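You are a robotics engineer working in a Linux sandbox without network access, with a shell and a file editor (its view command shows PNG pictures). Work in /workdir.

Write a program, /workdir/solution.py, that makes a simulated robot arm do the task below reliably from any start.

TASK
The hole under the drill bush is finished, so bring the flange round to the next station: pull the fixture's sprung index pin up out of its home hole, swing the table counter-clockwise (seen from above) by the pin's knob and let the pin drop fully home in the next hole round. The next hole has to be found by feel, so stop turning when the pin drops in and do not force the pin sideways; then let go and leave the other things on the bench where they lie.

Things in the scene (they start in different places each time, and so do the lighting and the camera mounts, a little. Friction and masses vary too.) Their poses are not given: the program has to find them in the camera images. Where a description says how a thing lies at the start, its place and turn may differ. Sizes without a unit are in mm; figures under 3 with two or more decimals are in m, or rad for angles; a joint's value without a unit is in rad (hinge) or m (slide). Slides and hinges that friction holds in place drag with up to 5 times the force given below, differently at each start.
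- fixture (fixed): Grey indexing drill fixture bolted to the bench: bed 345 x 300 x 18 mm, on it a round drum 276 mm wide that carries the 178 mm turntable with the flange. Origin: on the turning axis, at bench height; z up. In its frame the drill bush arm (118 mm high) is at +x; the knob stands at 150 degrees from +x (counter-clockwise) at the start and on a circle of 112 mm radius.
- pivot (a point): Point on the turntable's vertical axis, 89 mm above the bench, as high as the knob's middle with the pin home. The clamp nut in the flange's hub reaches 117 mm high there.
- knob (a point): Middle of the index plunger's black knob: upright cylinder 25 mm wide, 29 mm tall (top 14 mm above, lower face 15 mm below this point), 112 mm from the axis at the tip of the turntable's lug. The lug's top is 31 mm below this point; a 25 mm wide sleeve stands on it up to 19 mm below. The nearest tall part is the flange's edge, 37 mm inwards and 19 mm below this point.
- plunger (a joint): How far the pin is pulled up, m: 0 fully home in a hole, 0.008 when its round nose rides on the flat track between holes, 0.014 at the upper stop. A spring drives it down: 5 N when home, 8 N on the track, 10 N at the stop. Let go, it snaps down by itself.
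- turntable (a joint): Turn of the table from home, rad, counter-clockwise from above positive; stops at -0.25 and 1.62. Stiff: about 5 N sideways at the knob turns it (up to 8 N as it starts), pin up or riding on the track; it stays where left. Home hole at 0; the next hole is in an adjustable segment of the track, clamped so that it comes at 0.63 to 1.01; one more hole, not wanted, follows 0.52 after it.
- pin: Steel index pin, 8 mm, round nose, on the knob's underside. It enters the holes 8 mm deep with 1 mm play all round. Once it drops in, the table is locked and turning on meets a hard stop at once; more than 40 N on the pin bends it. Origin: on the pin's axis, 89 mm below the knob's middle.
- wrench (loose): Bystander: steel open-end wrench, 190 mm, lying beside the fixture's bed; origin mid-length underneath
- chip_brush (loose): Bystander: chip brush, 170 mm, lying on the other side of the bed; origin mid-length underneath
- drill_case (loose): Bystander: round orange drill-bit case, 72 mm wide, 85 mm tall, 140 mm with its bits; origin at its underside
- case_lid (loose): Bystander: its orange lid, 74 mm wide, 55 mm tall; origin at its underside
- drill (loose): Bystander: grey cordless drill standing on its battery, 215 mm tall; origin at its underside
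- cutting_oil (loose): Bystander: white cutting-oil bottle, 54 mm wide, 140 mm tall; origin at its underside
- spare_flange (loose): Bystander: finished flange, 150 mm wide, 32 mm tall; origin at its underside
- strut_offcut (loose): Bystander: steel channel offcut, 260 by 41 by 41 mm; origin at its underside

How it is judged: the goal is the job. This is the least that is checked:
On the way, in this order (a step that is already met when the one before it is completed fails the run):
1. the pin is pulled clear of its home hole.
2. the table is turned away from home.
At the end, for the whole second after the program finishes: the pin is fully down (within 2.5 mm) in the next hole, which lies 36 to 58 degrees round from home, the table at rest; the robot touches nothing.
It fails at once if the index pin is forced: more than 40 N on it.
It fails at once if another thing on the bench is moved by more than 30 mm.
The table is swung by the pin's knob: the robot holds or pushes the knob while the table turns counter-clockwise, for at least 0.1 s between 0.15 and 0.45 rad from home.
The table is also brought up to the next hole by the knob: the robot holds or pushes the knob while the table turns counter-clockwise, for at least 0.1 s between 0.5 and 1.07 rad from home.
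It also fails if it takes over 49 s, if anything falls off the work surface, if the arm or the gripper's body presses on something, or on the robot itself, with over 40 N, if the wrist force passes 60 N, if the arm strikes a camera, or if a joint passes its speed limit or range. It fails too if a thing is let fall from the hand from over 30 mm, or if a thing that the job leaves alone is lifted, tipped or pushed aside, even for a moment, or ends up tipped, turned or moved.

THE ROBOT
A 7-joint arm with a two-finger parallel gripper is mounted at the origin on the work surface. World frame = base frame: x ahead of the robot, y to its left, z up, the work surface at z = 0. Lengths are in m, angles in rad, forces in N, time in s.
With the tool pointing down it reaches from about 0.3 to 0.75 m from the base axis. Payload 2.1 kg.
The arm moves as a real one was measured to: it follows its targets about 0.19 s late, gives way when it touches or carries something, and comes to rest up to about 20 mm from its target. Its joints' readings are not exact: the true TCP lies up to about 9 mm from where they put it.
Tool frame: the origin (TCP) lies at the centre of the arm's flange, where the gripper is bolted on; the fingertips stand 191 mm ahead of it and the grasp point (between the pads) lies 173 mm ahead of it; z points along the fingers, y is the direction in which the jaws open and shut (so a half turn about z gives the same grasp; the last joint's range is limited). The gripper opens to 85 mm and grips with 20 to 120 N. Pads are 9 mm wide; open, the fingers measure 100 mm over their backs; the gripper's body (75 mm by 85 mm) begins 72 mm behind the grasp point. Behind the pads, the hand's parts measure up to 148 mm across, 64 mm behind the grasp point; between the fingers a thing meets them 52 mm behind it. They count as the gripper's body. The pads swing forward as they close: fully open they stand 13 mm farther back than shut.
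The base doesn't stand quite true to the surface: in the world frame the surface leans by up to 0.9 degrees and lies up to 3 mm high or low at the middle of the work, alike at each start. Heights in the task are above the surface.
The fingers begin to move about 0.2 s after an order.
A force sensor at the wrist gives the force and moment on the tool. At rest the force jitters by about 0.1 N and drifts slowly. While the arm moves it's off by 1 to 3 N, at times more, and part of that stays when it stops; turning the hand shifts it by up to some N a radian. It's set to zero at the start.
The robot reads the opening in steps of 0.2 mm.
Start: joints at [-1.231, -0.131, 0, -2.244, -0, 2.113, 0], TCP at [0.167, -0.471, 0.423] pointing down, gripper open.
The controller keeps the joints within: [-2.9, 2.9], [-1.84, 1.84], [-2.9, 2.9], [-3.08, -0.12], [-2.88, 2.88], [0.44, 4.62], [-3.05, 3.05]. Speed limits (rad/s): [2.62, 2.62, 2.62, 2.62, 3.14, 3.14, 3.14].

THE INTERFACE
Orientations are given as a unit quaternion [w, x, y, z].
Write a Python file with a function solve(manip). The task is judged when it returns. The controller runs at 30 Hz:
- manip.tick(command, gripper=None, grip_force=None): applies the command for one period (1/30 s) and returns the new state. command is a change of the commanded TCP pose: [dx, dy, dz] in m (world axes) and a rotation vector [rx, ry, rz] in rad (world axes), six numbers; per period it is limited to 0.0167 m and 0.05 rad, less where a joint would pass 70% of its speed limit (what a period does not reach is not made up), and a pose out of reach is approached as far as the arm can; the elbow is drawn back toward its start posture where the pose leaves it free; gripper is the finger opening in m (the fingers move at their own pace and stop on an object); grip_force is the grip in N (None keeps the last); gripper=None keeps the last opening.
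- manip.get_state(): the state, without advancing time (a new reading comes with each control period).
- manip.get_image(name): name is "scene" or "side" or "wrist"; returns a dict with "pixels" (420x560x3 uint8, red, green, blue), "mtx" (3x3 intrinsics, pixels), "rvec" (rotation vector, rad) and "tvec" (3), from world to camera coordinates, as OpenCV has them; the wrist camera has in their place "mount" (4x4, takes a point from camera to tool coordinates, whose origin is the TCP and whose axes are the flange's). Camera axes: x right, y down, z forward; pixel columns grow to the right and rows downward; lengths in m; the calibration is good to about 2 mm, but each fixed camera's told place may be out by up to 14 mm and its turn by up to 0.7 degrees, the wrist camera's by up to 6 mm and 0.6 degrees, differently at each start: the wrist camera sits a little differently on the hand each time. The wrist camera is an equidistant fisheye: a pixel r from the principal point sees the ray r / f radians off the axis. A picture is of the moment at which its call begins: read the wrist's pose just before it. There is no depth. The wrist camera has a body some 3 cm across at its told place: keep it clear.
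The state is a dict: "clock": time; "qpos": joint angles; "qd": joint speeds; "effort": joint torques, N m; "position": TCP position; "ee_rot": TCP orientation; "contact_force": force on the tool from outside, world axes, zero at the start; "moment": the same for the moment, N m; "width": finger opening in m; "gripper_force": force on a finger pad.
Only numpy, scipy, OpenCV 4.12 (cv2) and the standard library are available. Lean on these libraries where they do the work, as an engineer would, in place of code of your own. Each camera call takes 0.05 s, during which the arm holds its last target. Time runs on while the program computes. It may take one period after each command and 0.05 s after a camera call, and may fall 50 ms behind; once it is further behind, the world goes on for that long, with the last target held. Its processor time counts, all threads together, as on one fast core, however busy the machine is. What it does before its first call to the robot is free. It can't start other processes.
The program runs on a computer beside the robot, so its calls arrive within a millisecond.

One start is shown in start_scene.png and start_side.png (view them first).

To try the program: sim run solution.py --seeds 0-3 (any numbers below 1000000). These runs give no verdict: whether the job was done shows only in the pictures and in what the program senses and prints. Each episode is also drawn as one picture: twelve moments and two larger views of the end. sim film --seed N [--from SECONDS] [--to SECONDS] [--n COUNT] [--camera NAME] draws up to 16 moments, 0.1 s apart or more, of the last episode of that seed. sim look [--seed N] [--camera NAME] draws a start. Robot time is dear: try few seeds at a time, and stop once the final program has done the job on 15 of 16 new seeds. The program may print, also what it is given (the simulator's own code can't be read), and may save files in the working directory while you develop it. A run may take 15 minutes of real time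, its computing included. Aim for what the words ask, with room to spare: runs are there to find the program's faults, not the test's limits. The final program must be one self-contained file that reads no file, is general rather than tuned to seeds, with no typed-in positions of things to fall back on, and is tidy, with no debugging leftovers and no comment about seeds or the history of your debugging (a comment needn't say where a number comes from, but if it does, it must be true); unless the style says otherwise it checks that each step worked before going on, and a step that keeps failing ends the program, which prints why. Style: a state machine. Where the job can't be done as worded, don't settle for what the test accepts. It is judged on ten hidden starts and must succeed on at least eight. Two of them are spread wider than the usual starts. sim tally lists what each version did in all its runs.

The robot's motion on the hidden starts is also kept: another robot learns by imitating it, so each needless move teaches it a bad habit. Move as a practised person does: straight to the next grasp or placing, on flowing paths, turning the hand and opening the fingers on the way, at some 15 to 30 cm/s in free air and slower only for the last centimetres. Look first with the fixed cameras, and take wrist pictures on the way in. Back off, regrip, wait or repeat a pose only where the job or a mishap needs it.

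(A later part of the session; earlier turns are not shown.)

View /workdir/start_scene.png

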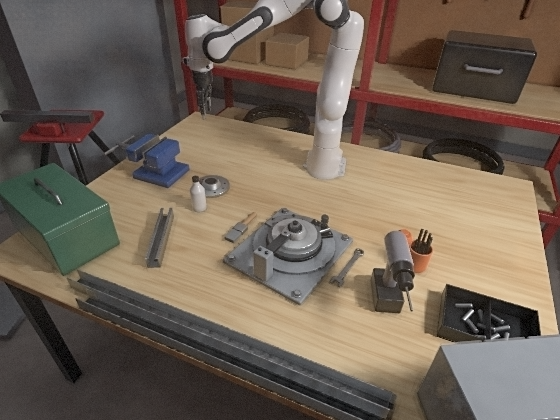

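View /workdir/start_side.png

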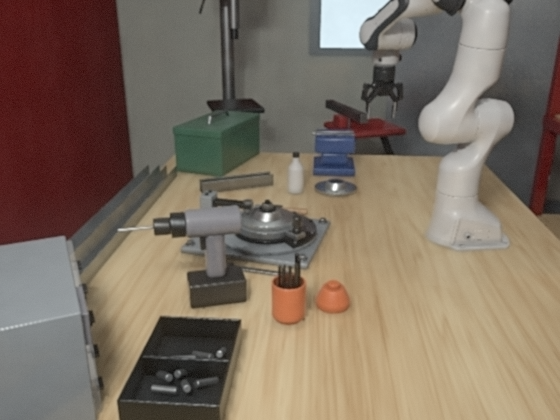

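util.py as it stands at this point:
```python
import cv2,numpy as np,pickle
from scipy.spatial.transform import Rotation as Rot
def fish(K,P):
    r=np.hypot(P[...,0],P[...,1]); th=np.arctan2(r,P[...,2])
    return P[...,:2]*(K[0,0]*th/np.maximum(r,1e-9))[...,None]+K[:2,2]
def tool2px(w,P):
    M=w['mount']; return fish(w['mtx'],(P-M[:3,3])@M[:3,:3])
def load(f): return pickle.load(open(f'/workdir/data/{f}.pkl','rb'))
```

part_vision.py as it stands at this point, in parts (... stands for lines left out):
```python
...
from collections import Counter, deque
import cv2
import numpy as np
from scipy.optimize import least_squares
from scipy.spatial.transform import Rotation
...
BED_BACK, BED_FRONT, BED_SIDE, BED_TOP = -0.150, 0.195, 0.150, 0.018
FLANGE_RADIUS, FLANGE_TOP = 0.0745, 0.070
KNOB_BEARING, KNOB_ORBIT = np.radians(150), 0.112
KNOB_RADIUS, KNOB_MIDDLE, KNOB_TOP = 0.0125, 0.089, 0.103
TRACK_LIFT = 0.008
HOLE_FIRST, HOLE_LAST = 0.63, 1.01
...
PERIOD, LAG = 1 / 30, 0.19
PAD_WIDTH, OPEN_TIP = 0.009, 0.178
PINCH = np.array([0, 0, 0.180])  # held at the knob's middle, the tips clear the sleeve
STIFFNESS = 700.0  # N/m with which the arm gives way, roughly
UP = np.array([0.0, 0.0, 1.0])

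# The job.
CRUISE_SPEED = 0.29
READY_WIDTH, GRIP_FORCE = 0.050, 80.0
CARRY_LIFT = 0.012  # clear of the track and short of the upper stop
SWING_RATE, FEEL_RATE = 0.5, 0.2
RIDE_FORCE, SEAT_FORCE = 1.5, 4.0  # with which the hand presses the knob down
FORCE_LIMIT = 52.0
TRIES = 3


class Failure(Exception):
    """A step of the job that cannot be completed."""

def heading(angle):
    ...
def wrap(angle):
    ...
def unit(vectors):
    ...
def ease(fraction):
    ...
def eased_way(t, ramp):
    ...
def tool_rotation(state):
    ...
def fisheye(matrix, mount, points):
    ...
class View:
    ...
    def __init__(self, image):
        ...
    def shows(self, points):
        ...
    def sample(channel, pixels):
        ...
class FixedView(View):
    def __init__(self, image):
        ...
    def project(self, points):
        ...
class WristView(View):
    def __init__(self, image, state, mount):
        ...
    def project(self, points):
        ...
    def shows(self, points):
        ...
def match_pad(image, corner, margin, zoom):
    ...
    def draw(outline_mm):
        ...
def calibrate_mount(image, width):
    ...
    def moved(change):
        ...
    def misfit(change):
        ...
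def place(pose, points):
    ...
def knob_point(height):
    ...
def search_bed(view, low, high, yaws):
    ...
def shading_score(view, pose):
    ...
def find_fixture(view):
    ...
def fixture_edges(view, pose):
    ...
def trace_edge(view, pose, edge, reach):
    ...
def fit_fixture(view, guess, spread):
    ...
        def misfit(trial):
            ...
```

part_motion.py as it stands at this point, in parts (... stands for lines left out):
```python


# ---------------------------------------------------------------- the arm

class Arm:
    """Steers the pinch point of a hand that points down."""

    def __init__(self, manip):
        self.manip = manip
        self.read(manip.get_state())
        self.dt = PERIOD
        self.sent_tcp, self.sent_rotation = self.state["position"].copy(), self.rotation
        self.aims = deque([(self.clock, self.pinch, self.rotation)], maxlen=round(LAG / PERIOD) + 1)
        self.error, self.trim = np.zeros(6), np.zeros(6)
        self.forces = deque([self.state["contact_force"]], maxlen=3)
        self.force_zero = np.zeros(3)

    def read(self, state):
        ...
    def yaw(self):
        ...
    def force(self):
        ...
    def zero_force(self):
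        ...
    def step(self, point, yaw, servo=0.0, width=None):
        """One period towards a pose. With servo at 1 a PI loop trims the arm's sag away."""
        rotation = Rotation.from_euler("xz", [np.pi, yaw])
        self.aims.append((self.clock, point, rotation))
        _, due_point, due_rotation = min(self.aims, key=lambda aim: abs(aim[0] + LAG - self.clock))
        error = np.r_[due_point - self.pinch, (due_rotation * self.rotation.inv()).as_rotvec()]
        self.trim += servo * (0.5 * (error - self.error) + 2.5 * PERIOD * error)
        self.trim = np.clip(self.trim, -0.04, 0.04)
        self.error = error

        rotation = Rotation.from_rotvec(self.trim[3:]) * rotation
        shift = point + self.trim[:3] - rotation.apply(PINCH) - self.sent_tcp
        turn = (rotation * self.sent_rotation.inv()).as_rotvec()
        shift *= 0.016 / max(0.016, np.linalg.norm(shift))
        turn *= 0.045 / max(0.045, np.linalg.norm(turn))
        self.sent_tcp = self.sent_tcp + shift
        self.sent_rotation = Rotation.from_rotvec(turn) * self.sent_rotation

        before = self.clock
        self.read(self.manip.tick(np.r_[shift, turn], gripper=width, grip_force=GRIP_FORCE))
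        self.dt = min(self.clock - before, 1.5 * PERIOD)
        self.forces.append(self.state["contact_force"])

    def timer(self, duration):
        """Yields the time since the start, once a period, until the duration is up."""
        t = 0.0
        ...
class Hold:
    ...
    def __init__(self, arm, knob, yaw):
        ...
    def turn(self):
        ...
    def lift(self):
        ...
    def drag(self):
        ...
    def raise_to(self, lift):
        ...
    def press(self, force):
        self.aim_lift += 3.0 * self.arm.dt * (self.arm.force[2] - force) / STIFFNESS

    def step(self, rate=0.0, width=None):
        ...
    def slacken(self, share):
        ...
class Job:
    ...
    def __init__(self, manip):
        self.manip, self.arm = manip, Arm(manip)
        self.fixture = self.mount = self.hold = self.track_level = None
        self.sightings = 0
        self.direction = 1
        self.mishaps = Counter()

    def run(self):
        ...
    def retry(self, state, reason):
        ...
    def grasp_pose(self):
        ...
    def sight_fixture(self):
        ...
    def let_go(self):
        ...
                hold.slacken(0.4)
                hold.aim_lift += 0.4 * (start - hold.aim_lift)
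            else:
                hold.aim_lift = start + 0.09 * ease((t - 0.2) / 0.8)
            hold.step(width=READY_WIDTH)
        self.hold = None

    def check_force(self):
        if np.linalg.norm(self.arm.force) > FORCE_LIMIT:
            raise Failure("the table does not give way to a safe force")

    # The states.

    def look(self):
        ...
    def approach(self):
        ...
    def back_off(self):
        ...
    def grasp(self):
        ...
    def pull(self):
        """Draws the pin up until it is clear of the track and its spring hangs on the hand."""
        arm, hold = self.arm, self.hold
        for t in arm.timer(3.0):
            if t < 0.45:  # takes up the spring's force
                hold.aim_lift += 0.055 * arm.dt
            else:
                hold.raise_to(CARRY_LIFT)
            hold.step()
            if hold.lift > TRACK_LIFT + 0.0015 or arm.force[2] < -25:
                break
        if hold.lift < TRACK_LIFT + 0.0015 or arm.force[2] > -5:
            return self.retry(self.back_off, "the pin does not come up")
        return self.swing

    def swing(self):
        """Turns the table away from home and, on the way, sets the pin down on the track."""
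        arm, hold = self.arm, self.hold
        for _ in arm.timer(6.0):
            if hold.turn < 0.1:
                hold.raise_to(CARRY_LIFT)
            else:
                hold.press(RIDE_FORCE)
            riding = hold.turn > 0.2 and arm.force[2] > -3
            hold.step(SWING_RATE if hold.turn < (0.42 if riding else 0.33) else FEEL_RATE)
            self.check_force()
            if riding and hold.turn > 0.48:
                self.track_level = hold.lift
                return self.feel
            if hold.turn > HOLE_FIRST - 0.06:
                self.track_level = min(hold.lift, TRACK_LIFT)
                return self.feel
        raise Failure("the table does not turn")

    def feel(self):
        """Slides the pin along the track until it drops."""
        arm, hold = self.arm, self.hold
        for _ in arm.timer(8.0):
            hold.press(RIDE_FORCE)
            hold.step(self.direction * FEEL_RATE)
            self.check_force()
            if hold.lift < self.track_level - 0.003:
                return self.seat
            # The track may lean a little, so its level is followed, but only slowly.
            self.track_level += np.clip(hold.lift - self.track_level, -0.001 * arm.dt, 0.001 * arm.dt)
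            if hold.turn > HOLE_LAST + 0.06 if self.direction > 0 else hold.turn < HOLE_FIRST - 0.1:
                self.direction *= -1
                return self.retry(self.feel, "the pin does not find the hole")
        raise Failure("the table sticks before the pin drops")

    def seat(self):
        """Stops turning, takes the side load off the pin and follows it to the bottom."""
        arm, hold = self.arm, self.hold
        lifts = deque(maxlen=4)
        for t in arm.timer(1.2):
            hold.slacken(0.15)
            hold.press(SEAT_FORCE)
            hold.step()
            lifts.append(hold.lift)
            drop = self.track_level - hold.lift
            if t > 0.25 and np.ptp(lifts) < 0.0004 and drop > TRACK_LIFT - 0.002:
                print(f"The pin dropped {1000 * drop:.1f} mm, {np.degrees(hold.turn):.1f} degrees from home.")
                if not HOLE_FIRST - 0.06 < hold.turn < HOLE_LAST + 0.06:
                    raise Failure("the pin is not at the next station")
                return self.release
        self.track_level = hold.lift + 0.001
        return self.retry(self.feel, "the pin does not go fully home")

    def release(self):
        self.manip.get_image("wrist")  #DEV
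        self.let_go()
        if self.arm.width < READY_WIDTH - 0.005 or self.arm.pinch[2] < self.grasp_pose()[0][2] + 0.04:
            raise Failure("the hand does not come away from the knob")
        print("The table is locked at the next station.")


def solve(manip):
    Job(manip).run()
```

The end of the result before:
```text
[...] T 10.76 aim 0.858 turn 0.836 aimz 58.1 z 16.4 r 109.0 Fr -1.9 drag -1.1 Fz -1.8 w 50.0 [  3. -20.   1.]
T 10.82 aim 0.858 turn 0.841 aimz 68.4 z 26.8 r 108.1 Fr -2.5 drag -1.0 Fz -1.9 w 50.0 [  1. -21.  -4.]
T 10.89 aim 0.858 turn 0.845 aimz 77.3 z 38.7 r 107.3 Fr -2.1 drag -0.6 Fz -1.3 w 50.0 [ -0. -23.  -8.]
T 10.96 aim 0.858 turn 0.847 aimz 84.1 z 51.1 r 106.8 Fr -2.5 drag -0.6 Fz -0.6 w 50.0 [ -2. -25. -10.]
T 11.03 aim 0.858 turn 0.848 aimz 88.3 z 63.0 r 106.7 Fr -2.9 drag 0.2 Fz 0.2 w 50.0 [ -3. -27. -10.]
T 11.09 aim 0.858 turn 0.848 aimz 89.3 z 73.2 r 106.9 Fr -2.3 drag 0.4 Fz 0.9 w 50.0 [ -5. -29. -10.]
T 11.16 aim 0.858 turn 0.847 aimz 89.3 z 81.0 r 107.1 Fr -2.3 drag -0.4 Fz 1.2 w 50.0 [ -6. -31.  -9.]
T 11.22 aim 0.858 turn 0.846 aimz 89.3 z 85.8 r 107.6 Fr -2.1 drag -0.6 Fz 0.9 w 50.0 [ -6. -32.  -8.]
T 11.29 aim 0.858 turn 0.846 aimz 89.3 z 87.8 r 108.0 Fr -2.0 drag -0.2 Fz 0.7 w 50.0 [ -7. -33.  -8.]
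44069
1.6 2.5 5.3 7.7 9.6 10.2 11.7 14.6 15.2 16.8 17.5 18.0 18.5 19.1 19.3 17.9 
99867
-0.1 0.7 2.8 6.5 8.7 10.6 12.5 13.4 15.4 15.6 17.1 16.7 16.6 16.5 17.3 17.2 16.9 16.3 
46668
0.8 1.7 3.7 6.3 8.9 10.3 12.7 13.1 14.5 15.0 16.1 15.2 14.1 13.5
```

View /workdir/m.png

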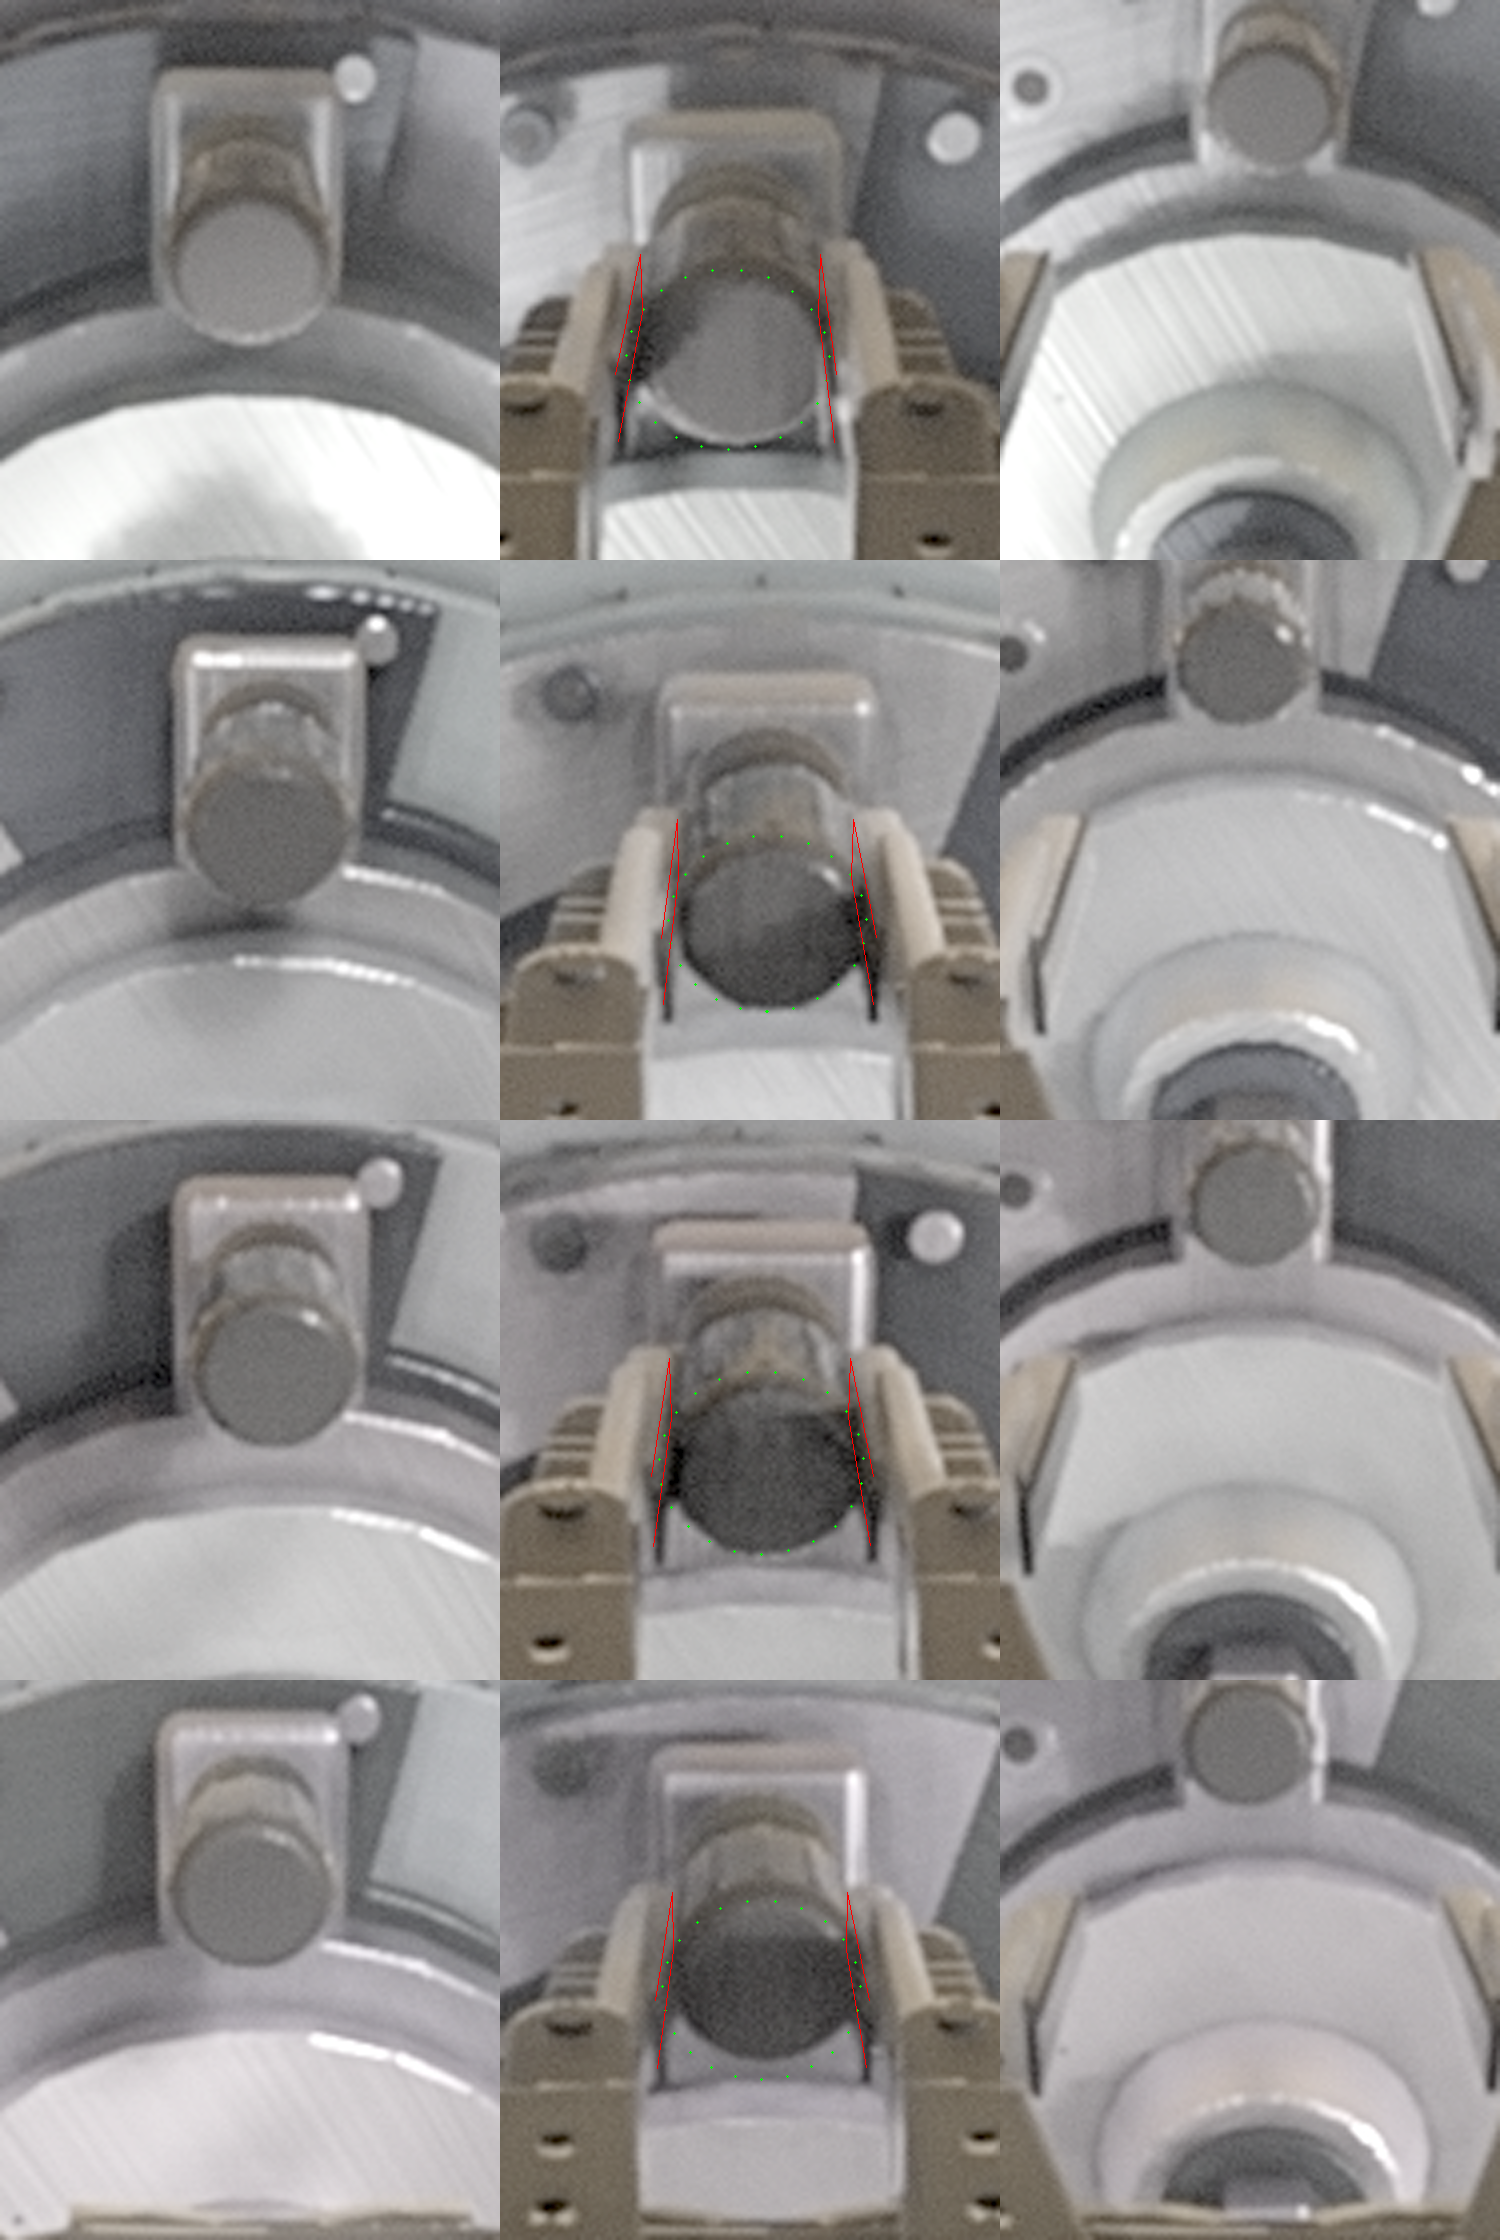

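```bash
cd /workdir; cat > mz.py <<'E'
import sys
from part_vision import *
from util import load
np.set_printoptions(precision=2,suppress=True,linewidth=200)
for n in sys.argv[1:]:
    d=load(n);L=d['log'];print(n)
    k0=next(i for i,(s,c,g) in enumerate(L) if s['width']<.036)-1
    r0=tool_rotation(L[k0][0]);F0=L[k0][0]['contact_force'];M0=L[k0][0]['moment']
    for s,c,g in L[k0::8]:
        r=tool_rotation(s);y=(r*r0.inv()).as_rotvec()[2]
        print('%.2f yaw %.2f'%(s['clock'],y),'F tool',r.inv().apply(s['contact_force']-F0),'M tool',r.inv().apply(s['moment']-M0),round(s['width']*1e3,1))
E
python3 mz.py r_37098 r_63680 r_44069
```

```text
r_37098
5.38 yaw 0.00 F tool [0. 0. 0.] M tool [0. 0. 0.] 36.5
5.65 yaw 0.00 F tool [ 1.04 -1.25  1.76] M tool [ 0.35  0.31 -0.02] 21.6
5.97 yaw 0.00 F tool [ 1.01 -1.2   0.29] M tool [ 0.43  0.2  -0.  ] 21.6
6.23 yaw 0.00 F tool [ 1.34 -1.92  4.6 ] M tool [ 0.63  0.35 -0.  ] 21.6
6.50 yaw 0.00 F tool [-0.37 -0.76  6.56] M tool [ 0.27 -0.12  0.  ] 21.6
6.77 yaw 0.00 F tool [ 0.19 -1.36  7.92] M tool [ 0.54 -0.02  0.04] 21.6
7.03 yaw 0.00 F tool [ 1.29 -2.13  9.41] M tool [0.81 0.13 0.07] 21.6
7.30 yaw 0.00 F tool [ 1.41 -3.53 11.  ] M tool [1.11 0.23 0.1 ] 21.6
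7.57 yaw 0.05 F tool [-0.78 -4.05 11.3 ] M tool [ 1.46 -0.25  0.43] 21.6
7.83 yaw 0.15 F tool [-0.89 -3.99 10.87] M tool [ 1.71 -0.07  0.38] 21.6
8.10 yaw 0.26 F tool [-0.56 -3.53 10.67] M tool [1.85 0.16 0.35] 21.6
8.37 yaw 0.37 F tool [ 0.48 -2.01 10.2 ] M tool [1.83 0.76 0.31] 21.6
8.63 yaw 0.47 F tool [ 1.3  -1.02  8.95] M tool [1.47 0.93 0.35] 21.6
8.90 yaw 0.56 F tool [-3.16 -1.66 -0.26] M tool [ 1.47 -0.12  0.8 ] 21.6
9.17 yaw 0.63 F tool [-4.72 -1.28 -3.27] M tool [ 1.17 -0.58  0.86] 21.6
9.43 yaw 0.66 F tool [-3.51 -1.11 -2.31] M tool [ 1.07 -0.15  0.84] 21.6
9.70 yaw 0.70 F tool [-2.32 -0.7   0.27] M tool [1.03 0.23 0.77] 21.6
9.97 yaw 0.75 F tool [-2.86 -0.7   0.89] M tool [0.96 0.33 0.77] 21.6
10.23 yaw 0.78 F tool [-3.71 -1.6  -4.96] M tool [ 1.24 -0.01  0.91] 21.6
10.50 yaw 0.82 F tool [-0.53  0.45  1.42] M tool [0.86 0.78 0.8 ] 21.6
10.77 yaw 0.86 F tool [-1.37  0.82 -0.37] M tool [0.85 0.72 0.78] 21.6
11.03 yaw 0.90 F tool [-0.02  2.71  2.15] M tool [0.44 1.   0.83] 21.6
11.30 yaw 0.95 F tool [1.73 3.34 5.87] M tool [0.52 1.72 0.62] 21.6
11.57 yaw 0.95 F tool [-2.39  1.47 -1.79] M tool [0.97 0.38 0.36] 21.6
11.83 yaw 0.95 F tool [-2.36  1.34 -1.59] M tool [1.   0.39 0.36] 21.6
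12.10 yaw 0.95 F tool [-2.4   1.01 -2.52] M tool [1.14 0.41 0.35] 21.6
12.37 yaw 0.95 F tool [-2.15  0.67 -3.34] M tool [1.24 0.41 0.34] 21.6
12.63 yaw 0.95 F tool [-2.29  0.39 -3.9 ] M tool [1.29 0.41 0.35] 21.6
12.95 yaw 0.95 F tool [-2.34  0.31 -3.69] M tool [1.34 0.43 0.36] 21.6
13.22 yaw 0.96 F tool [-5.65  3.63 -0.09] M tool [-0.13 -0.25 -0.06] 50.0
13.48 yaw 0.96 F tool [-5.55  3.14 -0.08] M tool [-0.11 -0.24 -0.07] 50.0
13.75 yaw 0.96 F tool [-5.46  3.11  0.28] M tool [-0.1  -0.25 -0.06] 50.0
14.02 yaw 0.96 F tool [-5.75  3.23 -0.04] M tool [-0.11 -0.26 -0.06] 50.0
14.28 yaw 0.96 F tool [-5.31  3.49  0.21] M tool [-0.1  -0.27 -0.07] 50.0
r_63680
4.81 yaw 0.00 F tool [0. 0. 0.] M tool [0. 0. 0.] 36.5
5.08 yaw -0.01 F tool [-0.95  1.12 -1.43] M tool [-0.2  -0.13 -0.22] 21.9
5.34 yaw -0.01 F tool [ 1.4  -1.13  6.46] M tool [ 0.6   0.46 -0.44] 21.9
5.61 yaw -0.02 F tool [-0.29  0.92  7.93] M tool [-0.24 -0.02 -0.49] 21.9
5.88 yaw -0.02 F tool [0.26 0.62 9.69] M tool [-0.07  0.12 -0.53] 21.9
6.14 yaw -0.01 F tool [ 0.24 -0.11 10.92] M tool [ 0.04  0.16 -0.08] 21.9
6.41 yaw 0.02 F tool [-0.3  -3.5  10.92] M tool [ 0.66 -0.01  0.4 ] 21.9
6.67 yaw 0.08 F tool [ 1.5  -7.51 17.57] M tool [1.87 0.58 0.07] 21.9
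6.94 yaw 0.16 F tool [ 0.52 -9.13  9.71] M tool [ 1.88  0.28 -0.09] 21.9
7.21 yaw 0.25 F tool [ 0.13 -9.06  4.04] M tool [ 1.83 -0.14  0.11] 21.9
7.47 yaw 0.33 F tool [ -0.84 -12.1    0.23] M tool [ 2.15 -0.42  0.08] 21.9
7.74 yaw 0.42 F tool [ -0.69 -13.91  -0.67] M tool [ 2.69 -0.65 -0.11] 21.9
8.01 yaw 0.50 F tool [ -0.98 -15.61  -1.13] M tool [ 2.92 -0.59 -0.39] 21.9
8.28 yaw 0.56 F tool [ -0.87 -15.55  -1.41] M tool [ 2.9  -0.65 -0.38] 21.9
8.54 yaw 0.61 F tool [ -2.31 -14.94  -1.92] M tool [ 2.82 -0.87 -0.34] 21.9
8.81 yaw 0.66 F tool [ -2.64 -15.29  -3.47] M tool [ 2.82 -1.27 -0.22] 21.9
9.07 yaw 0.70 F tool [ -2.88 -15.46  -3.35] M tool [ 2.96 -1.33 -0.37] 21.9
9.34 yaw 0.75 F tool [ -3.4  -15.65  -3.16] M tool [ 2.97 -1.56 -0.4 ] 21.9
9.61 yaw 0.81 F tool [  5.53 -14.2    8.38] M tool [ 2.89  0.97 -0.92] 21.9
9.88 yaw 0.86 F tool [ 3.89 -9.05  4.22] M tool [ 1.06  0.58 -0.39] 21.9
10.19 yaw 0.86 F tool [ 0.58 -1.38 -2.88] M tool [-0.94 -0.47 -0.3 ] 21.9
10.46 yaw 0.85 F tool [2.12 0.26 0.37] M tool [-0.04  0.   -0.02] 45.3
10.72 yaw 0.83 F tool [1.64 0.82 2.34] M tool [-0.02 -0.   -0.01] 50.0
10.99 yaw 0.83 F tool [ 2.94 -1.15  0.6 ] M tool [-0.03  0.01 -0.02] 50.0
11.26 yaw 0.83 F tool [ 2.12 -0.13 -0.48] M tool [-0.01 -0.03 -0.01] 50.0
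r_44069
4.62 yaw 0.00 F tool [0. 0. 0.] M tool [0. 0. 0.] 36.5
4.88 yaw 0.00 F tool [-1.94 -0.58 -4.2 ] M tool [ 0.27 -0.6   0.01] 21.7
5.15 yaw 0.00 F tool [-0.28 -0.82  3.82] M tool [ 0.39 -0.11  0.03] 21.7
5.42 yaw 0.00 F tool [ 0.15 -1.33  7.75] M tool [0.73 0.01 0.08] 21.7
5.68 yaw 0.00 F tool [ 1.19 -1.6   9.64] M tool [0.87 0.28 0.04] 21.7
5.95 yaw 0.01 F tool [ 1.04 -3.52 10.24] M tool [1.4  0.33 0.43] 21.7
6.22 yaw 0.05 F tool [ 0.83 -7.3   9.27] M tool [2.16 0.22 0.38] 21.7
6.48 yaw 0.11 F tool [ 1.   -9.11 10.42] M tool [2.68 0.28 0.15] 21.7
6.75 yaw 0.20 F tool [  4.39 -10.75   9.53] M tool [2.94 1.16 0.02] 21.7
7.02 yaw 0.30 F tool [ -3.12 -14.08  -2.2 ] M tool [ 3.58 -1.02  0.11] 21.7
7.28 yaw 0.38 F tool [ -1.1  -14.01  -1.45] M tool [ 3.52 -0.24  0.19] 21.7
7.55 yaw 0.47 F tool [ -2.35 -16.81  -3.28] M tool [ 4.04 -0.53  0.05] 21.7
7.82 yaw 0.52 F tool [ -2.42 -18.75  -3.51] M tool [ 4.05 -0.55 -0.17] 21.7
8.08 yaw 0.57 F tool [ -2.34 -18.97  -2.22] M tool [ 3.85 -0.57 -0.15] 21.7
8.35 yaw 0.62 F tool [ -2.78 -18.78  -1.38] M tool [ 3.53 -0.68 -0.22] 21.7
8.62 yaw 0.67 F tool [ -0.94 -15.54   6.77] M tool [ 2.24 -0.38 -0.33] 21.7
8.88 yaw 0.73 F tool [ -0.88 -15.56   3.33] M tool [ 1.96 -0.   -0.41] 21.7
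9.20 yaw 0.74 F tool [ -3.53 -11.11  -4.29] M tool [ 0.94 -0.95 -0.41] 21.7
9.47 yaw 0.74 F tool [ 0.28 -3.3  -0.24] M tool [-0.   -0.04 -0.03] 45.1
9.73 yaw 0.74 F tool [ 0.31 -2.92  0.66] M tool [ 0.03 -0.05 -0.03] 50.0
10.00 yaw 0.76 F tool [ 1.22 -3.05 -0.19] M tool [ 0.03 -0.07 -0.03] 50.0
10.27 yaw 0.77 F tool [ 0.18 -2.98 -1.37] M tool [ 0.05 -0.07 -0.03] 50.0
```

```bash
cd /workdir; cat > trk.py <<'E'
import sys
from part_vision import *
from util import load
np.set_printoptions(precision=1,suppress=True,linewidth=200)
for n in sys.argv[1:]:
    d=load(n);L=d['log'];print(n)
    k0=next(i for i,(s,c,g) in enumerate(L) if s['width']<.03)
    P=np.array([s['position']+tool_rotation(s).apply(PINCH) for s,c,g in L]);T=np.array([s['clock'] for s,c,g in L])
    r=tool_rotation(L[k0][0])
    for k in list(range(0,k0-66,6))+list(range(k0-66,k0+3,3)):
        print('%.2f'%T[k],r.inv().apply(P[k]-P[k0])*1e3,'v %.0f'%(np.linalg.norm(P[k+1]-P[k])/(T[k+1]-T[k])*1e3),r.inv().apply(L[k][1][:3])*1e3,round(L[k][0]['width']*1e3))
E
python3 trk.py r_63680 r_99867; for f in 44069 99867 46668; do grep -B9 -A8 ' seat' data/r_$f.txt | cut -c1-90; done
```

```text
r_63680
0.23 [ 112.   700.1 -145.5] v 1 [-0.6 -0.3 -0. ] 85
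0.42 [ 112.   700.1 -145.5] v 6 [-0.4 -2.5 -0. ] 85
0.62 [ 111.6  695.1 -143.2] v 78 [-1.2 -6.4 -0.1] 85
0.82 [ 110.1  668.5 -139.8] v 223 [-1.7 -9.3 -0.1] 85
1.02 [ 105.3  614.9 -140.7] v 312 [-1.7 -9.5 -0.1] 85
1.23 [  95.4  553.5 -143.3] v 305 [-1.7 -9.5 -0.1] 85
1.43 [  83.2  495.2 -144.6] v 291 [-1.7 -9.5 -0.1] 85
1.62 [  71.4  438.4 -145.1] v 290 [-1.7 -9.5 -0.1] 85
1.82 [  57.9  382.3 -144.8] v 283 [-1.7 -9.5 -0.1] 85
2.02 [  40.6  329.9 -145. ] v 272 [-1.7 -9.5 -0.1] 85
2.23 [  27.1  276.3 -149. ] v 288 [-1.7 -9.5 -0.1] 85
2.42 [  14.6  219.  -150.6] v 286 [-1.7 -9.5 -0.1] 85
2.52 [   9.2  191.4 -150.8] v 279 [-1.7 -9.5  0. ] 85
2.62 [   4.4  163.8 -151.1] v 281 [-1.7 -9.5  0.8] 85
2.73 [  -0.1  136.  -150.9] v 282 [-1.6 -8.8  1.5] 85
2.83 [  -4.7  108.4 -149.3] v 276 [-1.4 -7.4  2.2] 85
2.92 [  -9.4   82.2 -145.7] v 253 [-1.  -5.5  2.7] 85
3.08 [ -16.3   49.5 -135.8] v 186 [ 1.1 -6.7  4.9] 85
3.17 [ -18.2   35.1 -127.9] v 149 [ 1.7 -3.   3.8] 85
3.27 [ -15.2   23.3 -119.7] v 145 [0.6 0.2 2.8] 85
3.38 [ -10.6   14.4 -109.5] v 140 [ 0.3 -0.6  4.1] 85
3.48 [ -5.8   9.5 -97.3] v 142 [-0.3 -0.2  3.9] 85
3.58 [ -2.5   6.9 -84. ] v 128 [-0.5 -0.1  3.7] 85
3.73 [ -1.1   3.7 -66.3] v 91 [-0.2  0.   3.9] 85
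3.83 [ -1.    1.3 -57.8] v 90 [-0.1  0.3  2.1] 85
3.92 [ -0.5  -0.7 -48.7] v 100 [-0.1  0.3  3.6] 85
4.03 [ -0.6  -1.  -38.4] v 107 [-0.1  0.1  3. ] 85
4.17 [ -0.8   0.2 -22.9] v 85 [-0.3 -0.4  3.8] 85
4.28 [ -1.    0.6 -15.2] v 64 [-0.3 -0.1  1.6] 85
4.38 [-1.   0.2 -9.1] v 52 [-0.1  0.  -0.2] 77
4.47 [-1.3 -0.2 -4.4] v 35 [-0.   0.1  0.1] 62
4.58 [-1.7 -0.3 -1.6] v 15 [ 0.   0.1 -0.1] 50
4.67 [-1.4 -0.3 -0.7] v 7 [ 0.   0.1 -0.1] 50
4.78 [-0.7 -0.3 -0.3] v 9 [-0.1  0.1 -0.2] 42
4.88 [0. 0. 0.] v 10 [0. 0. 0.] 27
r_99867
0.19 [ 375.6  463.5 -149.8] v 1 [-0.7  0.1 -0. ] 85
0.39 [ 375.5  463.5 -149.8] v 5 [-1.6 -1.9 -0. ] 85
0.59 [ 372.7  459.7 -147.6] v 77 [-4.2 -5.  -0. ] 85
0.79 [ 358.   437.2 -144.1] v 226 [-6.1 -7.1 -0. ] 85
0.99 [ 326.6  393.2 -144.8] v 311 [-6.3 -7.3 -0. ] 85
1.19 [ 286.9  345.3 -147.2] v 304 [-6.3 -7.3 -0. ] 85
1.39 [ 247.   301.2 -148.3] v 291 [-6.3 -7.3 -0. ] 85
1.59 [ 208.   258.2 -148.7] v 290 [-6.3 -7.3 -0. ] 85
1.79 [ 167.9  217.  -147.8] v 281 [-6.3 -7.3 -0. ] 85
1.99 [ 126.8  180.6 -148. ] v 270 [-6.3 -7.3 -0. ] 85
2.19 [  88.   141.  -151.8] v 290 [-6.3 -7.3  0. ] 85
2.29 [  68.   119.5 -152.8] v 298 [-6.3 -7.3  0.8] 85
2.39 [  48.4   98.  -152.8] v 281 [-5.9 -6.9  1.5] 85
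2.49 [  30.2   77.1 -151.3] v 270 [-5.  -5.8  2.1] 85
2.59 [  13.1   57.2 -147.7] v 251 [-3.7 -4.4  2.7] 85
2.74 [  -8.2   32.  -138.1] v 178 [ 0.5 -3.6  4.9] 85
2.84 [ -15.4   21.4 -130.2] v 121 [ 2.3 -1.1  3.8] 85
2.94 [ -14.5   13.9 -121.4] v 121 [1.  0.2 2.8] 85
3.04 [  -9.1    9.4 -110.9] v 134 [ 0.4 -0.3  4.1] 85
3.14 [ -2.7   7.2 -99.4] v 129 [-0.5 -0.2  4. ] 85
3.24 [  1.6   4.7 -87.9] v 119 [-0.7  0.1  4.1] 85
3.39 [  1.3   0.5 -70.8] v 112 [0.1 1.2 7.3] 85
3.49 [ -1.1  -0.9 -60.5] v 106 [0.4 0.4 4.3] 85
3.59 [ -1.7  -0.9 -49.3] v 119 [0.3 0.1 1.5] 85
3.69 [ -1.2   0.5 -37.8] v 110 [ 0.  -0.2  2.8] 85
3.84 [  0.4   1.7 -23.1] v 75 [-0.7 -0.3  4.1] 85
3.94 [  0.8   1.3 -16.3] v 60 [-0.4  0.1  1.8] 85
4.04 [  0.3   0.4 -10.5] v 57 [-0.1  0.1 -0. ] 77
4.14 [-1.1  0.  -5.4] v 44 [0.1 0.1 0.2] 62
4.24 [-2.   0.1 -1.9] v 22 [ 0.2  0.1 -0.2] 50
4.34 [-1.8  0.2 -0.5] v 10 [ 0.   0.1 -0.2] 50
4.44 [-0.8  0.  -0.2] v 9 [-0.1  0.1 -0.2] 42
4.54 [0. 0. 0.] v 16 [0. 0. 0.] 27
T 8.52 aim 1.050 turn 0.667 aimz 13.2 z 7.6 r 114.5 Fr 2.3 drag 19.2 Fz 1.6 w 21.7 [ -4.  
T 8.55 aim 1.057 turn 0.673 aimz 13.2 z 7.5 r 114.6 Fr 2.4 drag 19.3 Fz 1.5 w 21.7 [ -4.  
T 8.58 aim 1.063 turn 0.679 aimz 13.2 z 7.5 r 114.6 Fr 2.3 drag 19.3 Fz 1.3 w 21.7 [ -4.  
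T 8.62 aim 1.070 turn 0.686 aimz 13.2 z 7.4 r 114.6 Fr 1.7 drag 18.1 Fz -1.6 w 21.7 [ -4. 
T 8.65 aim 1.077 turn 0.694 aimz 12.8 z 6.7 r 114.8 Fr 0.8 drag 17.9 Fz -0.9 w 21.7 [ -4. 
T 8.68 aim 1.083 turn 0.704 aimz 12.4 z 6.1 r 114.6 Fr 0.9 drag 17.3 Fz -3.1 w 21.7 [ -4. 
T 8.72 aim 1.090 turn 0.712 aimz 11.8 z 5.5 r 114.7 Fr 2.1 drag 18.6 Fz 1.0 w 21.7 [ -4.  
T 8.75 aim 1.097 turn 0.720 aimz 11.7 z 5.0 r 114.9 Fr 1.9 drag 17.9 Fz -2.3 w 21.7 [ -4. 
T 8.78 aim 1.103 turn 0.727 aimz 11.2 z 4.1 r 114.9 Fr 0.8 drag 17.6 Fz -2.6 w 21.7 [ -4. 
 8.78 s  seat
T 8.82 aim 1.047 turn 0.732 aimz 10.2 z 2.8 r 114.9 Fr -0.3 drag 16.3 Fz -6.6 w 21.7 [ -4.
T 8.85 aim 1.000 turn 0.738 aimz 8.7 z 1.4 r 114.9 Fr 0.0 drag 15.9 Fz -6.4 w 21.7 [ -4.  
T 8.88 aim 0.960 turn 0.744 aimz 7.2 z 0.1 r 114.9 Fr 0.6 drag 15.7 Fz -5.2 w 21.7 [ -4.  
T 8.92 aim 0.928 turn 0.752 aimz 5.9 z 0.2 r 114.7 Fr 1.9 drag 15.7 Fz -4.5 w 21.7 [ -4.  
T 8.95 aim 0.902 turn 0.753 aimz 4.7 z -0.0 r 115.0 Fr 2.1 drag 16.1 Fz -2.1 w 21.7 [ -4. 
T 8.98 aim 0.879 turn 0.752 aimz 3.8 z -0.0 r 114.9 Fr 2.9 drag 15.6 Fz -0.8 w 21.7 [ -5. 
T 9.02 aim 0.860 turn 0.751 aimz 3.1 z -0.0 r 114.9 Fr 2.0 drag 15.1 Fz 1.0 w 21.7 [ -5.  
T 9.05 aim 0.844 turn 0.751 aimz 2.7 z -0.1 r 114.9 Fr 2.8 drag 13.9 Fz 1.2 w 21.7 [ -5.  
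T 8.88 aim 1.160 turn 0.775 aimz 5.0 z 6.8 r 113.4 Fr 4.1 drag 16.9 Fz 2.4 w 21.9 [ -3. -2
T 8.91 aim 1.167 turn 0.782 aimz 5.1 z 6.8 r 113.4 Fr 4.4 drag 17.0 Fz 2.4 w 21.9 [ -3. -2
T 8.94 aim 1.173 turn 0.790 aimz 5.3 z 6.7 r 113.5 Fr 3.3 drag 16.2 Fz -0.8 w 21.9 [ -3. -
T 8.97 aim 1.180 turn 0.802 aimz 4.9 z 6.2 r 113.5 Fr 2.6 drag 16.5 Fz -1.3 w 21.9 [ -3. -
T 9.01 aim 1.187 turn 0.814 aimz 4.5 z 5.7 r 113.5 Fr 1.5 drag 16.3 Fz -3.2 w 21.9 [ -3. -
T 9.04 aim 1.193 turn 0.825 aimz 3.9 z 5.3 r 113.6 Fr 0.7 drag 17.0 Fz -3.4 w 21.9 [ -3. -
T 9.07 aim 1.200 turn 0.837 aimz 3.2 z 4.6 r 113.6 Fr -0.3 drag 16.5 Fz -6.1 w 21.9 [ -3. 
T 9.11 aim 1.207 turn 0.846 aimz 2.1 z 3.8 r 113.6 Fr -1.0 drag 16.5 Fz -7.6 w 21.9 [ -3. 
T 9.14 aim 1.213 turn 0.856 aimz 0.8 z 3.0 r 113.6 Fr -1.3 drag 16.3 Fz -7.5 w 21.9 [ -3. 
 9.14 s  seat
T 9.18 aim 1.160 turn 0.865 aimz -0.9 z 2.2 r 113.6 Fr -1.4 drag 16.2 Fz -7.4 w 21.9 [ -3.
T 9.21 aim 1.116 turn 0.870 aimz -2.5 z 1.6 r 113.6 Fr -0.8 drag 17.5 Fz -6.6 w 21.9 [ -2.
T 9.24 aim 1.079 turn 0.869 aimz -4.0 z 1.2 r 113.6 Fr -0.1 drag 18.0 Fz -5.8 w 21.9 [ -2.
T 9.28 aim 1.047 turn 0.869 aimz -5.4 z 0.8 r 113.6 Fr 0.2 drag 18.1 Fz -4.8 w 21.9 [ -2. 
T 9.31 aim 1.020 turn 0.867 aimz -6.7 z 0.4 r 113.7 Fr -0.2 drag 16.2 Fz -4.5 w 21.9 [ -2.
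T 9.34 aim 0.997 turn 0.866 aimz -7.9 z -0.2 r 113.7 Fr -0.4 drag 14.6 Fz -4.0 w 21.9 [ -2
T 9.38 aim 0.978 turn 0.865 aimz -9.0 z -0.8 r 113.6 Fr 1.0 drag 12.2 Fz 2.8 w 21.9 [ -2. 
T 9.41 aim 0.961 turn 0.865 aimz -9.2 z -0.7 r 113.5 Fr 2.7 drag 10.1 Fz 6.2 w 21.9 [ -2. 
T 7.85 aim 0.963 turn 0.597 aimz 10.5 z 7.1 r 113.4 Fr 5.9 drag 15.0 Fz 3.2 w 21.9 [  2.  
T 7.88 aim 0.970 turn 0.603 aimz 10.7 z 7.0 r 113.5 Fr 5.4 drag 14.2 Fz 1.7 w 21.9 [  2.  
T 7.92 aim 0.977 turn 0.615 aimz 10.7 z 6.7 r 113.8 Fr 3.9 drag 14.1 Fz 0.1 w 21.9 [  2.  
T 7.95 aim 0.983 turn 0.627 aimz 10.5 z 6.6 r 113.8 Fr 2.0 drag 13.8 Fz -2.7 w 21.9 [  2. 
T 7.98 aim 0.990 turn 0.640 aimz 9.9 z 6.2 r 113.8 Fr 0.5 drag 14.3 Fz -4.8 w 21.9 [  2.  
T 8.02 aim 0.997 turn 0.650 aimz 9.0 z 5.8 r 113.8 Fr -0.0 drag 14.1 Fz -6.7 w 21.9 [  2. 
T 8.05 aim 1.003 turn 0.659 aimz 7.9 z 5.2 r 113.9 Fr -0.4 drag 13.9 Fz -7.4 w 21.9 [  2. 
T 8.08 aim 1.010 turn 0.667 aimz 6.6 z 4.5 r 113.9 Fr -0.8 drag 13.9 Fz -7.2 w 21.9 [  2. 
T 8.12 aim 1.017 turn 0.675 aimz 5.3 z 3.8 r 113.9 Fr -1.0 drag 13.5 Fz -7.1 w 21.9 [  2. 
 8.12 s  seat
T 8.15 aim 0.965 turn 0.684 aimz 3.8 z 3.1 r 113.9 Fr -0.8 drag 13.4 Fz -6.7 w 21.9 [  2. 
T 8.18 aim 0.923 turn 0.688 aimz 2.2 z 2.4 r 114.0 Fr -0.3 drag 14.1 Fz -5.8 w 21.9 [  3. 
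T 8.22 aim 0.888 turn 0.687 aimz 0.8 z 1.8 r 114.0 Fr 0.3 drag 14.9 Fz -5.1 w 21.9 [ 4.  7
T 8.25 aim 0.858 turn 0.687 aimz -0.5 z 1.3 r 113.9 Fr 0.7 drag 15.5 Fz -4.3 w 21.9 [ 4.  
T 8.28 aim 0.832 turn 0.686 aimz -1.6 z 0.9 r 113.9 Fr 0.8 drag 14.4 Fz -3.9 w 21.9 [ 4.  
T 8.32 aim 0.810 turn 0.685 aimz -2.8 z 0.3 r 114.0 Fr 0.9 drag 12.8 Fz -3.4 w 21.9 [ 4.  
T 8.35 aim 0.791 turn 0.683 aimz -3.8 z -0.2 r 114.0 Fr 0.8 drag 10.9 Fz -3.0 w 21.9 [ 4. 
T 8.38 aim 0.775 turn 0.683 aimz -4.8 z -0.5 r 113.8 Fr 2.3 drag 9.4 Fz 0.5 w 21.9 [ 4.  5
```

```bash
cd /workdir; python3 - <<'E'
s=open('part_vision.py').read()
s=s.replace('''SWING_RATE, FEEL_RATE = 0.5, 0.2
RIDE_FORCE, SEAT_FORCE = 1.5, 4.0  # with which the hand presses the knob down
''','''SWING_RATE, FEEL_RATE, CREEP_RATE = 0.5, 0.17, 0.03
RIDE_FORCE, DIP_FORCE = 4.0, 7.0  # with which the hand presses the knob down
''')
open('part_vision.py','w').write(s)
s=open('part_motion.py').read()
s=s.replace('''        self.dt = PERIOD
''','''        self.dt, self.behind = PERIOD, 0.0
''')
s=s.replace('''self.aims = deque([(self.clock, self.pinch, self.rotation)], maxlen=round(LAG / PERIOD) + 1)''','''self.aims = deque(maxlen=round(LAG / PERIOD) + 2)''')
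s=s.replace('''        rotation = Rotation.from_euler("xz", [np.pi, yaw])
        self.aims.append((self.clock, point, rotation))
        _, due_point, due_rotation = min(self.aims, key=lambda aim: abs(aim[0] + LAG - self.clock))
        error = np.r_[due_point - self.pinch, (due_rotation * self.rotation.inv()).as_rotvec()]
''','''        self.aims.append(np.r_[self.clock, point, yaw])
        times, *columns = np.transpose(self.aims)
        *due_point, due_yaw = (np.interp(self.clock - LAG, times, column) for column in columns)
        error = np.r_[due_point - self.pinch, (pointing_down(due_yaw) * self.rotation.inv()).as_rotvec()]
''')
s=s.replace("Rotation.from_rotvec(self.trim[3:]) * rotation","Rotation.from_rotvec(self.trim[3:]) * pointing_down(yaw)")
s=s.replace('''        self.dt = min(self.clock - before, 1.5 * PERIOD)
        self.forces.append(self.state["contact_force"])
''','''        self.forces.append(self.state["contact_force"])
        # Time lost to a picture is made up over several periods.
        self.behind = min(self.behind + self.clock - before - self.dt, 0.05)
        self.dt = PERIOD + 0.2 * self.behind
''')
s=s.replace('''class Arm:''','''def pointing_down(yaw):
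    return Rotation.from_euler("xz", [np.pi, yaw])


class Arm:''')
s=s.replace('''        self.aim_lift += 3.0 * self.arm.dt * (self.arm.force[2] - force) / STIFFNESS
''','''        """Bears down with at least this force. A little more is let be: it preloads the joints."""
        excess = self.arm.force[2] - np.clip(self.arm.force[2], force, force + 4)
        self.aim_lift += 3.0 * self.arm.dt * excess / STIFFNESS
''')
a=s.index("    def feel(self):");b=s.index("    def release(self):")
s=s[:a]+'''    def feel(self):
        """Slides the pin along the track, and creeps from where its nose dips until it drops."""
        arm, hold = self.arm, self.hold
        start, dip_time = hold.turn, 0.0
        for _ in arm.timer(10.0):
            drop = self.track_level - hold.lift
            if drop > 0.0035:
                return self.seat
            dipping = drop > 0.0008
            if self.turning_back and self.direction * (hold.turn - start) < 0.015:
                rate = SWING_RATE  # takes up the arm's give
            elif dipping:
                rate, dip_time = CREEP_RATE, dip_time + arm.dt
            else:
                rate, dip_time = FEEL_RATE, 0.0
            hold.press(DIP_FORCE if dipping else RIDE_FORCE)
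            hold.step(self.direction * rate)
            self.check_force()
            # The track may lean a little, so its level is followed, but only slowly.
            self.track_level -= np.clip(drop, -0.0006 * arm.dt, 0.0006 * arm.dt)
            beyond = hold.turn > HOLE_LAST + 0.06 if self.direction > 0 else hold.turn < HOLE_FIRST - 0.08
            if beyond or dip_time > 2.0:
                return self.turn_back("the pin does not find the hole")
        raise Failure("the table sticks before the pin drops")

    def seat(self):
        """Stops turning, takes the side load off the pin and follows it to the bottom."""
        arm, hold = self.arm, self.hold
        lifts = deque(maxlen=4)
        for t in arm.timer(1.5):
            hold.slacken(0.15)
            hold.press(RIDE_FORCE)
            hold.step()
            lifts.append(hold.lift)
            drop = self.track_level - hold.lift
            if t > 0.25 and np.ptp(lifts) < 0.0004 and drop > TRACK_LIFT - 0.002:
                print(f"The pin dropped {1000 * drop:.1f} mm, {np.degrees(hold.turn):.1f} degrees from home.")
                if not HOLE_FIRST - 0.06 < hold.turn < HOLE_LAST + 0.06:
                    raise Failure("the pin is not at the next station")
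                return self.release
        return self.retry(self.seat, "the pin does not go fully home")

'''+s[b:]
s=s.replace('''        self.direction = 1
''','''        self.direction, self.turning_back = 1, False
''')
s=s.replace('''    def check_force(self):''','''    def turn_back(self, reason):
        self.direction, self.turning_back = -self.direction, True
        return self.retry(self.feel, reason)

    def check_force(self):''')
s=s.replace("if hold.turn < 0.1:","if hold.turn < 0.08:").replace("hold.aim_lift += 0.055 * arm.dt","hold.aim_lift += 0.062 * arm.dt")
open('part_motion.py','w').write(s)
E
cat part_vision.py part_motion.py part_dev.py > dev.py; sim run dev.py --seeds 4-8 | grep -v err
mkdir -p looks; for s in $(seq 100 139); do for c in scene wrist; do p=$(sim look --seed $s --camera $c | sed 's/picture: //'); mv $p looks/${c}_$s.png; done; done; ls looks | wc -l
```

```text
seed 4: ran (12.45 s)
  peaks (forces smoothed over 0.04 s; joint_speed as a share of its limit): {'wrist_N': 21.8, 'joint_speed': 0.24}
  printed:
    r_63680
     0.00 s  look
     0.00 s  approach
       sight True [607.   82.   90.6] [546.6  41.6 233.9] -18
       sight True [607.7  82.2  91.1] [601.3  80.2 174.4] -18
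       sight True [607.3  83.4  92.1] [609.5  83.2 127.4] -18
     4.28 s  grasp
     4.75 s  pull
     5.58 s  swing
     7.55 s  feel
     9.52 s  seat
    The pin dropped 7.4 mm, 49.0 degrees from home.
     9.78 s  release
    The table is locked at the next station.
seed 5: ran (10.78 s)
  peaks (forces smoothed over 0.04 s; joint_speed as a share of its limit): {'wrist_N': 22.87, 'joint_speed': 0.2}
  printed:
    r_81807
     0.00 s  look
     0.00 s  approach
       sight True [507.3  51.9  88.1] [466.5   6.  234. ] 1
       sight True [508.7  53.3  87.5] [504.6  52.8 176. ] 1
       sight True [508.7  54.6  86.2] [507.6  52.4 122.2] 1
     4.02 s  grasp
     4.48 s  pull
     5.25 s  swing
     7.18 s  feel
     7.85 s  seat
    The pin dropped 7.5 mm, 37.8 degrees from home.
     8.12 s  release
    The table is locked at the next station.
seed 6: ran (13.05 s, 0.07 s of it while the program computed)
  peaks (forces smoothed over 0.04 s; joint_speed as a share of its limit): {'wrist_N': 23.34, 'joint_speed': 0.21}
  printed:
    r_79630
     0.00 s  look
     0.00 s  approach
       sight True [488.4  95.3  91. ] [457.   44.9 234.9] -2
       sight True [490.   96.8  91.1] [488.2  96.7 175.8] -2
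       sight True [489.5  97.8  92.5] [488.4  95.7 123.6] -2
     4.22 s  grasp
     4.68 s  pull
     5.45 s  swing
     7.35 s  feel
    10.12 s  seat
    The pin dropped 7.4 mm, 57.8 degrees from home.
    10.38 s  release
    The table is locked at the next station.
seed 7: ran (11.62 s)
  peaks (forces smoothed over 0.04 s; joint_speed as a share of its limit): {'wrist_N': 27.5, 'joint_speed': 0.23}
  printed:
    r_96168
     0.00 s  look
     0.00 s  approach
       sight True [559.7 102.8  90.8] [502.   71.6 234.1] 6
       sight True [559.7 102.7  90.6] [554.6 100.5 174.7] 6
       sight True [559.1 103.4  91. ] [561.3 104.6 126.6] 6
     4.28 s  grasp
     4.75 s  pull
     5.55 s  swing
     7.58 s  feel
     8.68 s  seat
    The pin dropped 7.5 mm, 42.3 degrees from home.
     8.95 s  release
    The table is locked at the next station.
seed 8: ran (13.28 s)
  peaks (forces smoothed over 0.04 s; joint_speed as a share of its limit): {'wrist_N': 25.74, 'joint_speed': 0.26}
  printed:
    r_86024
     0.00 s  look
     0.00 s  approach
       sight True [527.3 175.8  89.4] [506.8 133.4 233.8] 10
       sight True [527.  175.4  89.9] [528.3 176.4 175.3] 11
       sight True [526.4 176.1  91.4] [525.6 174.2 123.5] 11
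     4.48 s  grasp
     4.98 s  pull
     5.78 s  swing
     7.85 s  feel
    10.35 s  seat
    The pin dropped 7.4 mm, 55.2 degrees from home.
    10.62 s  release
    The table is locked at the next station.
seed 4 drawn, picture: /workdir/pics/film_25_4.png
seed 5 drawn, picture: /workdir/pics/film_25_5.png
seed 6 drawn, picture: /workdir/pics/film_25_6.png
seed 7 drawn, picture: /workdir/pics/film_25_7.png
seed 8 drawn, picture: /workdir/pics/film_25_8.png
5 run
80
```

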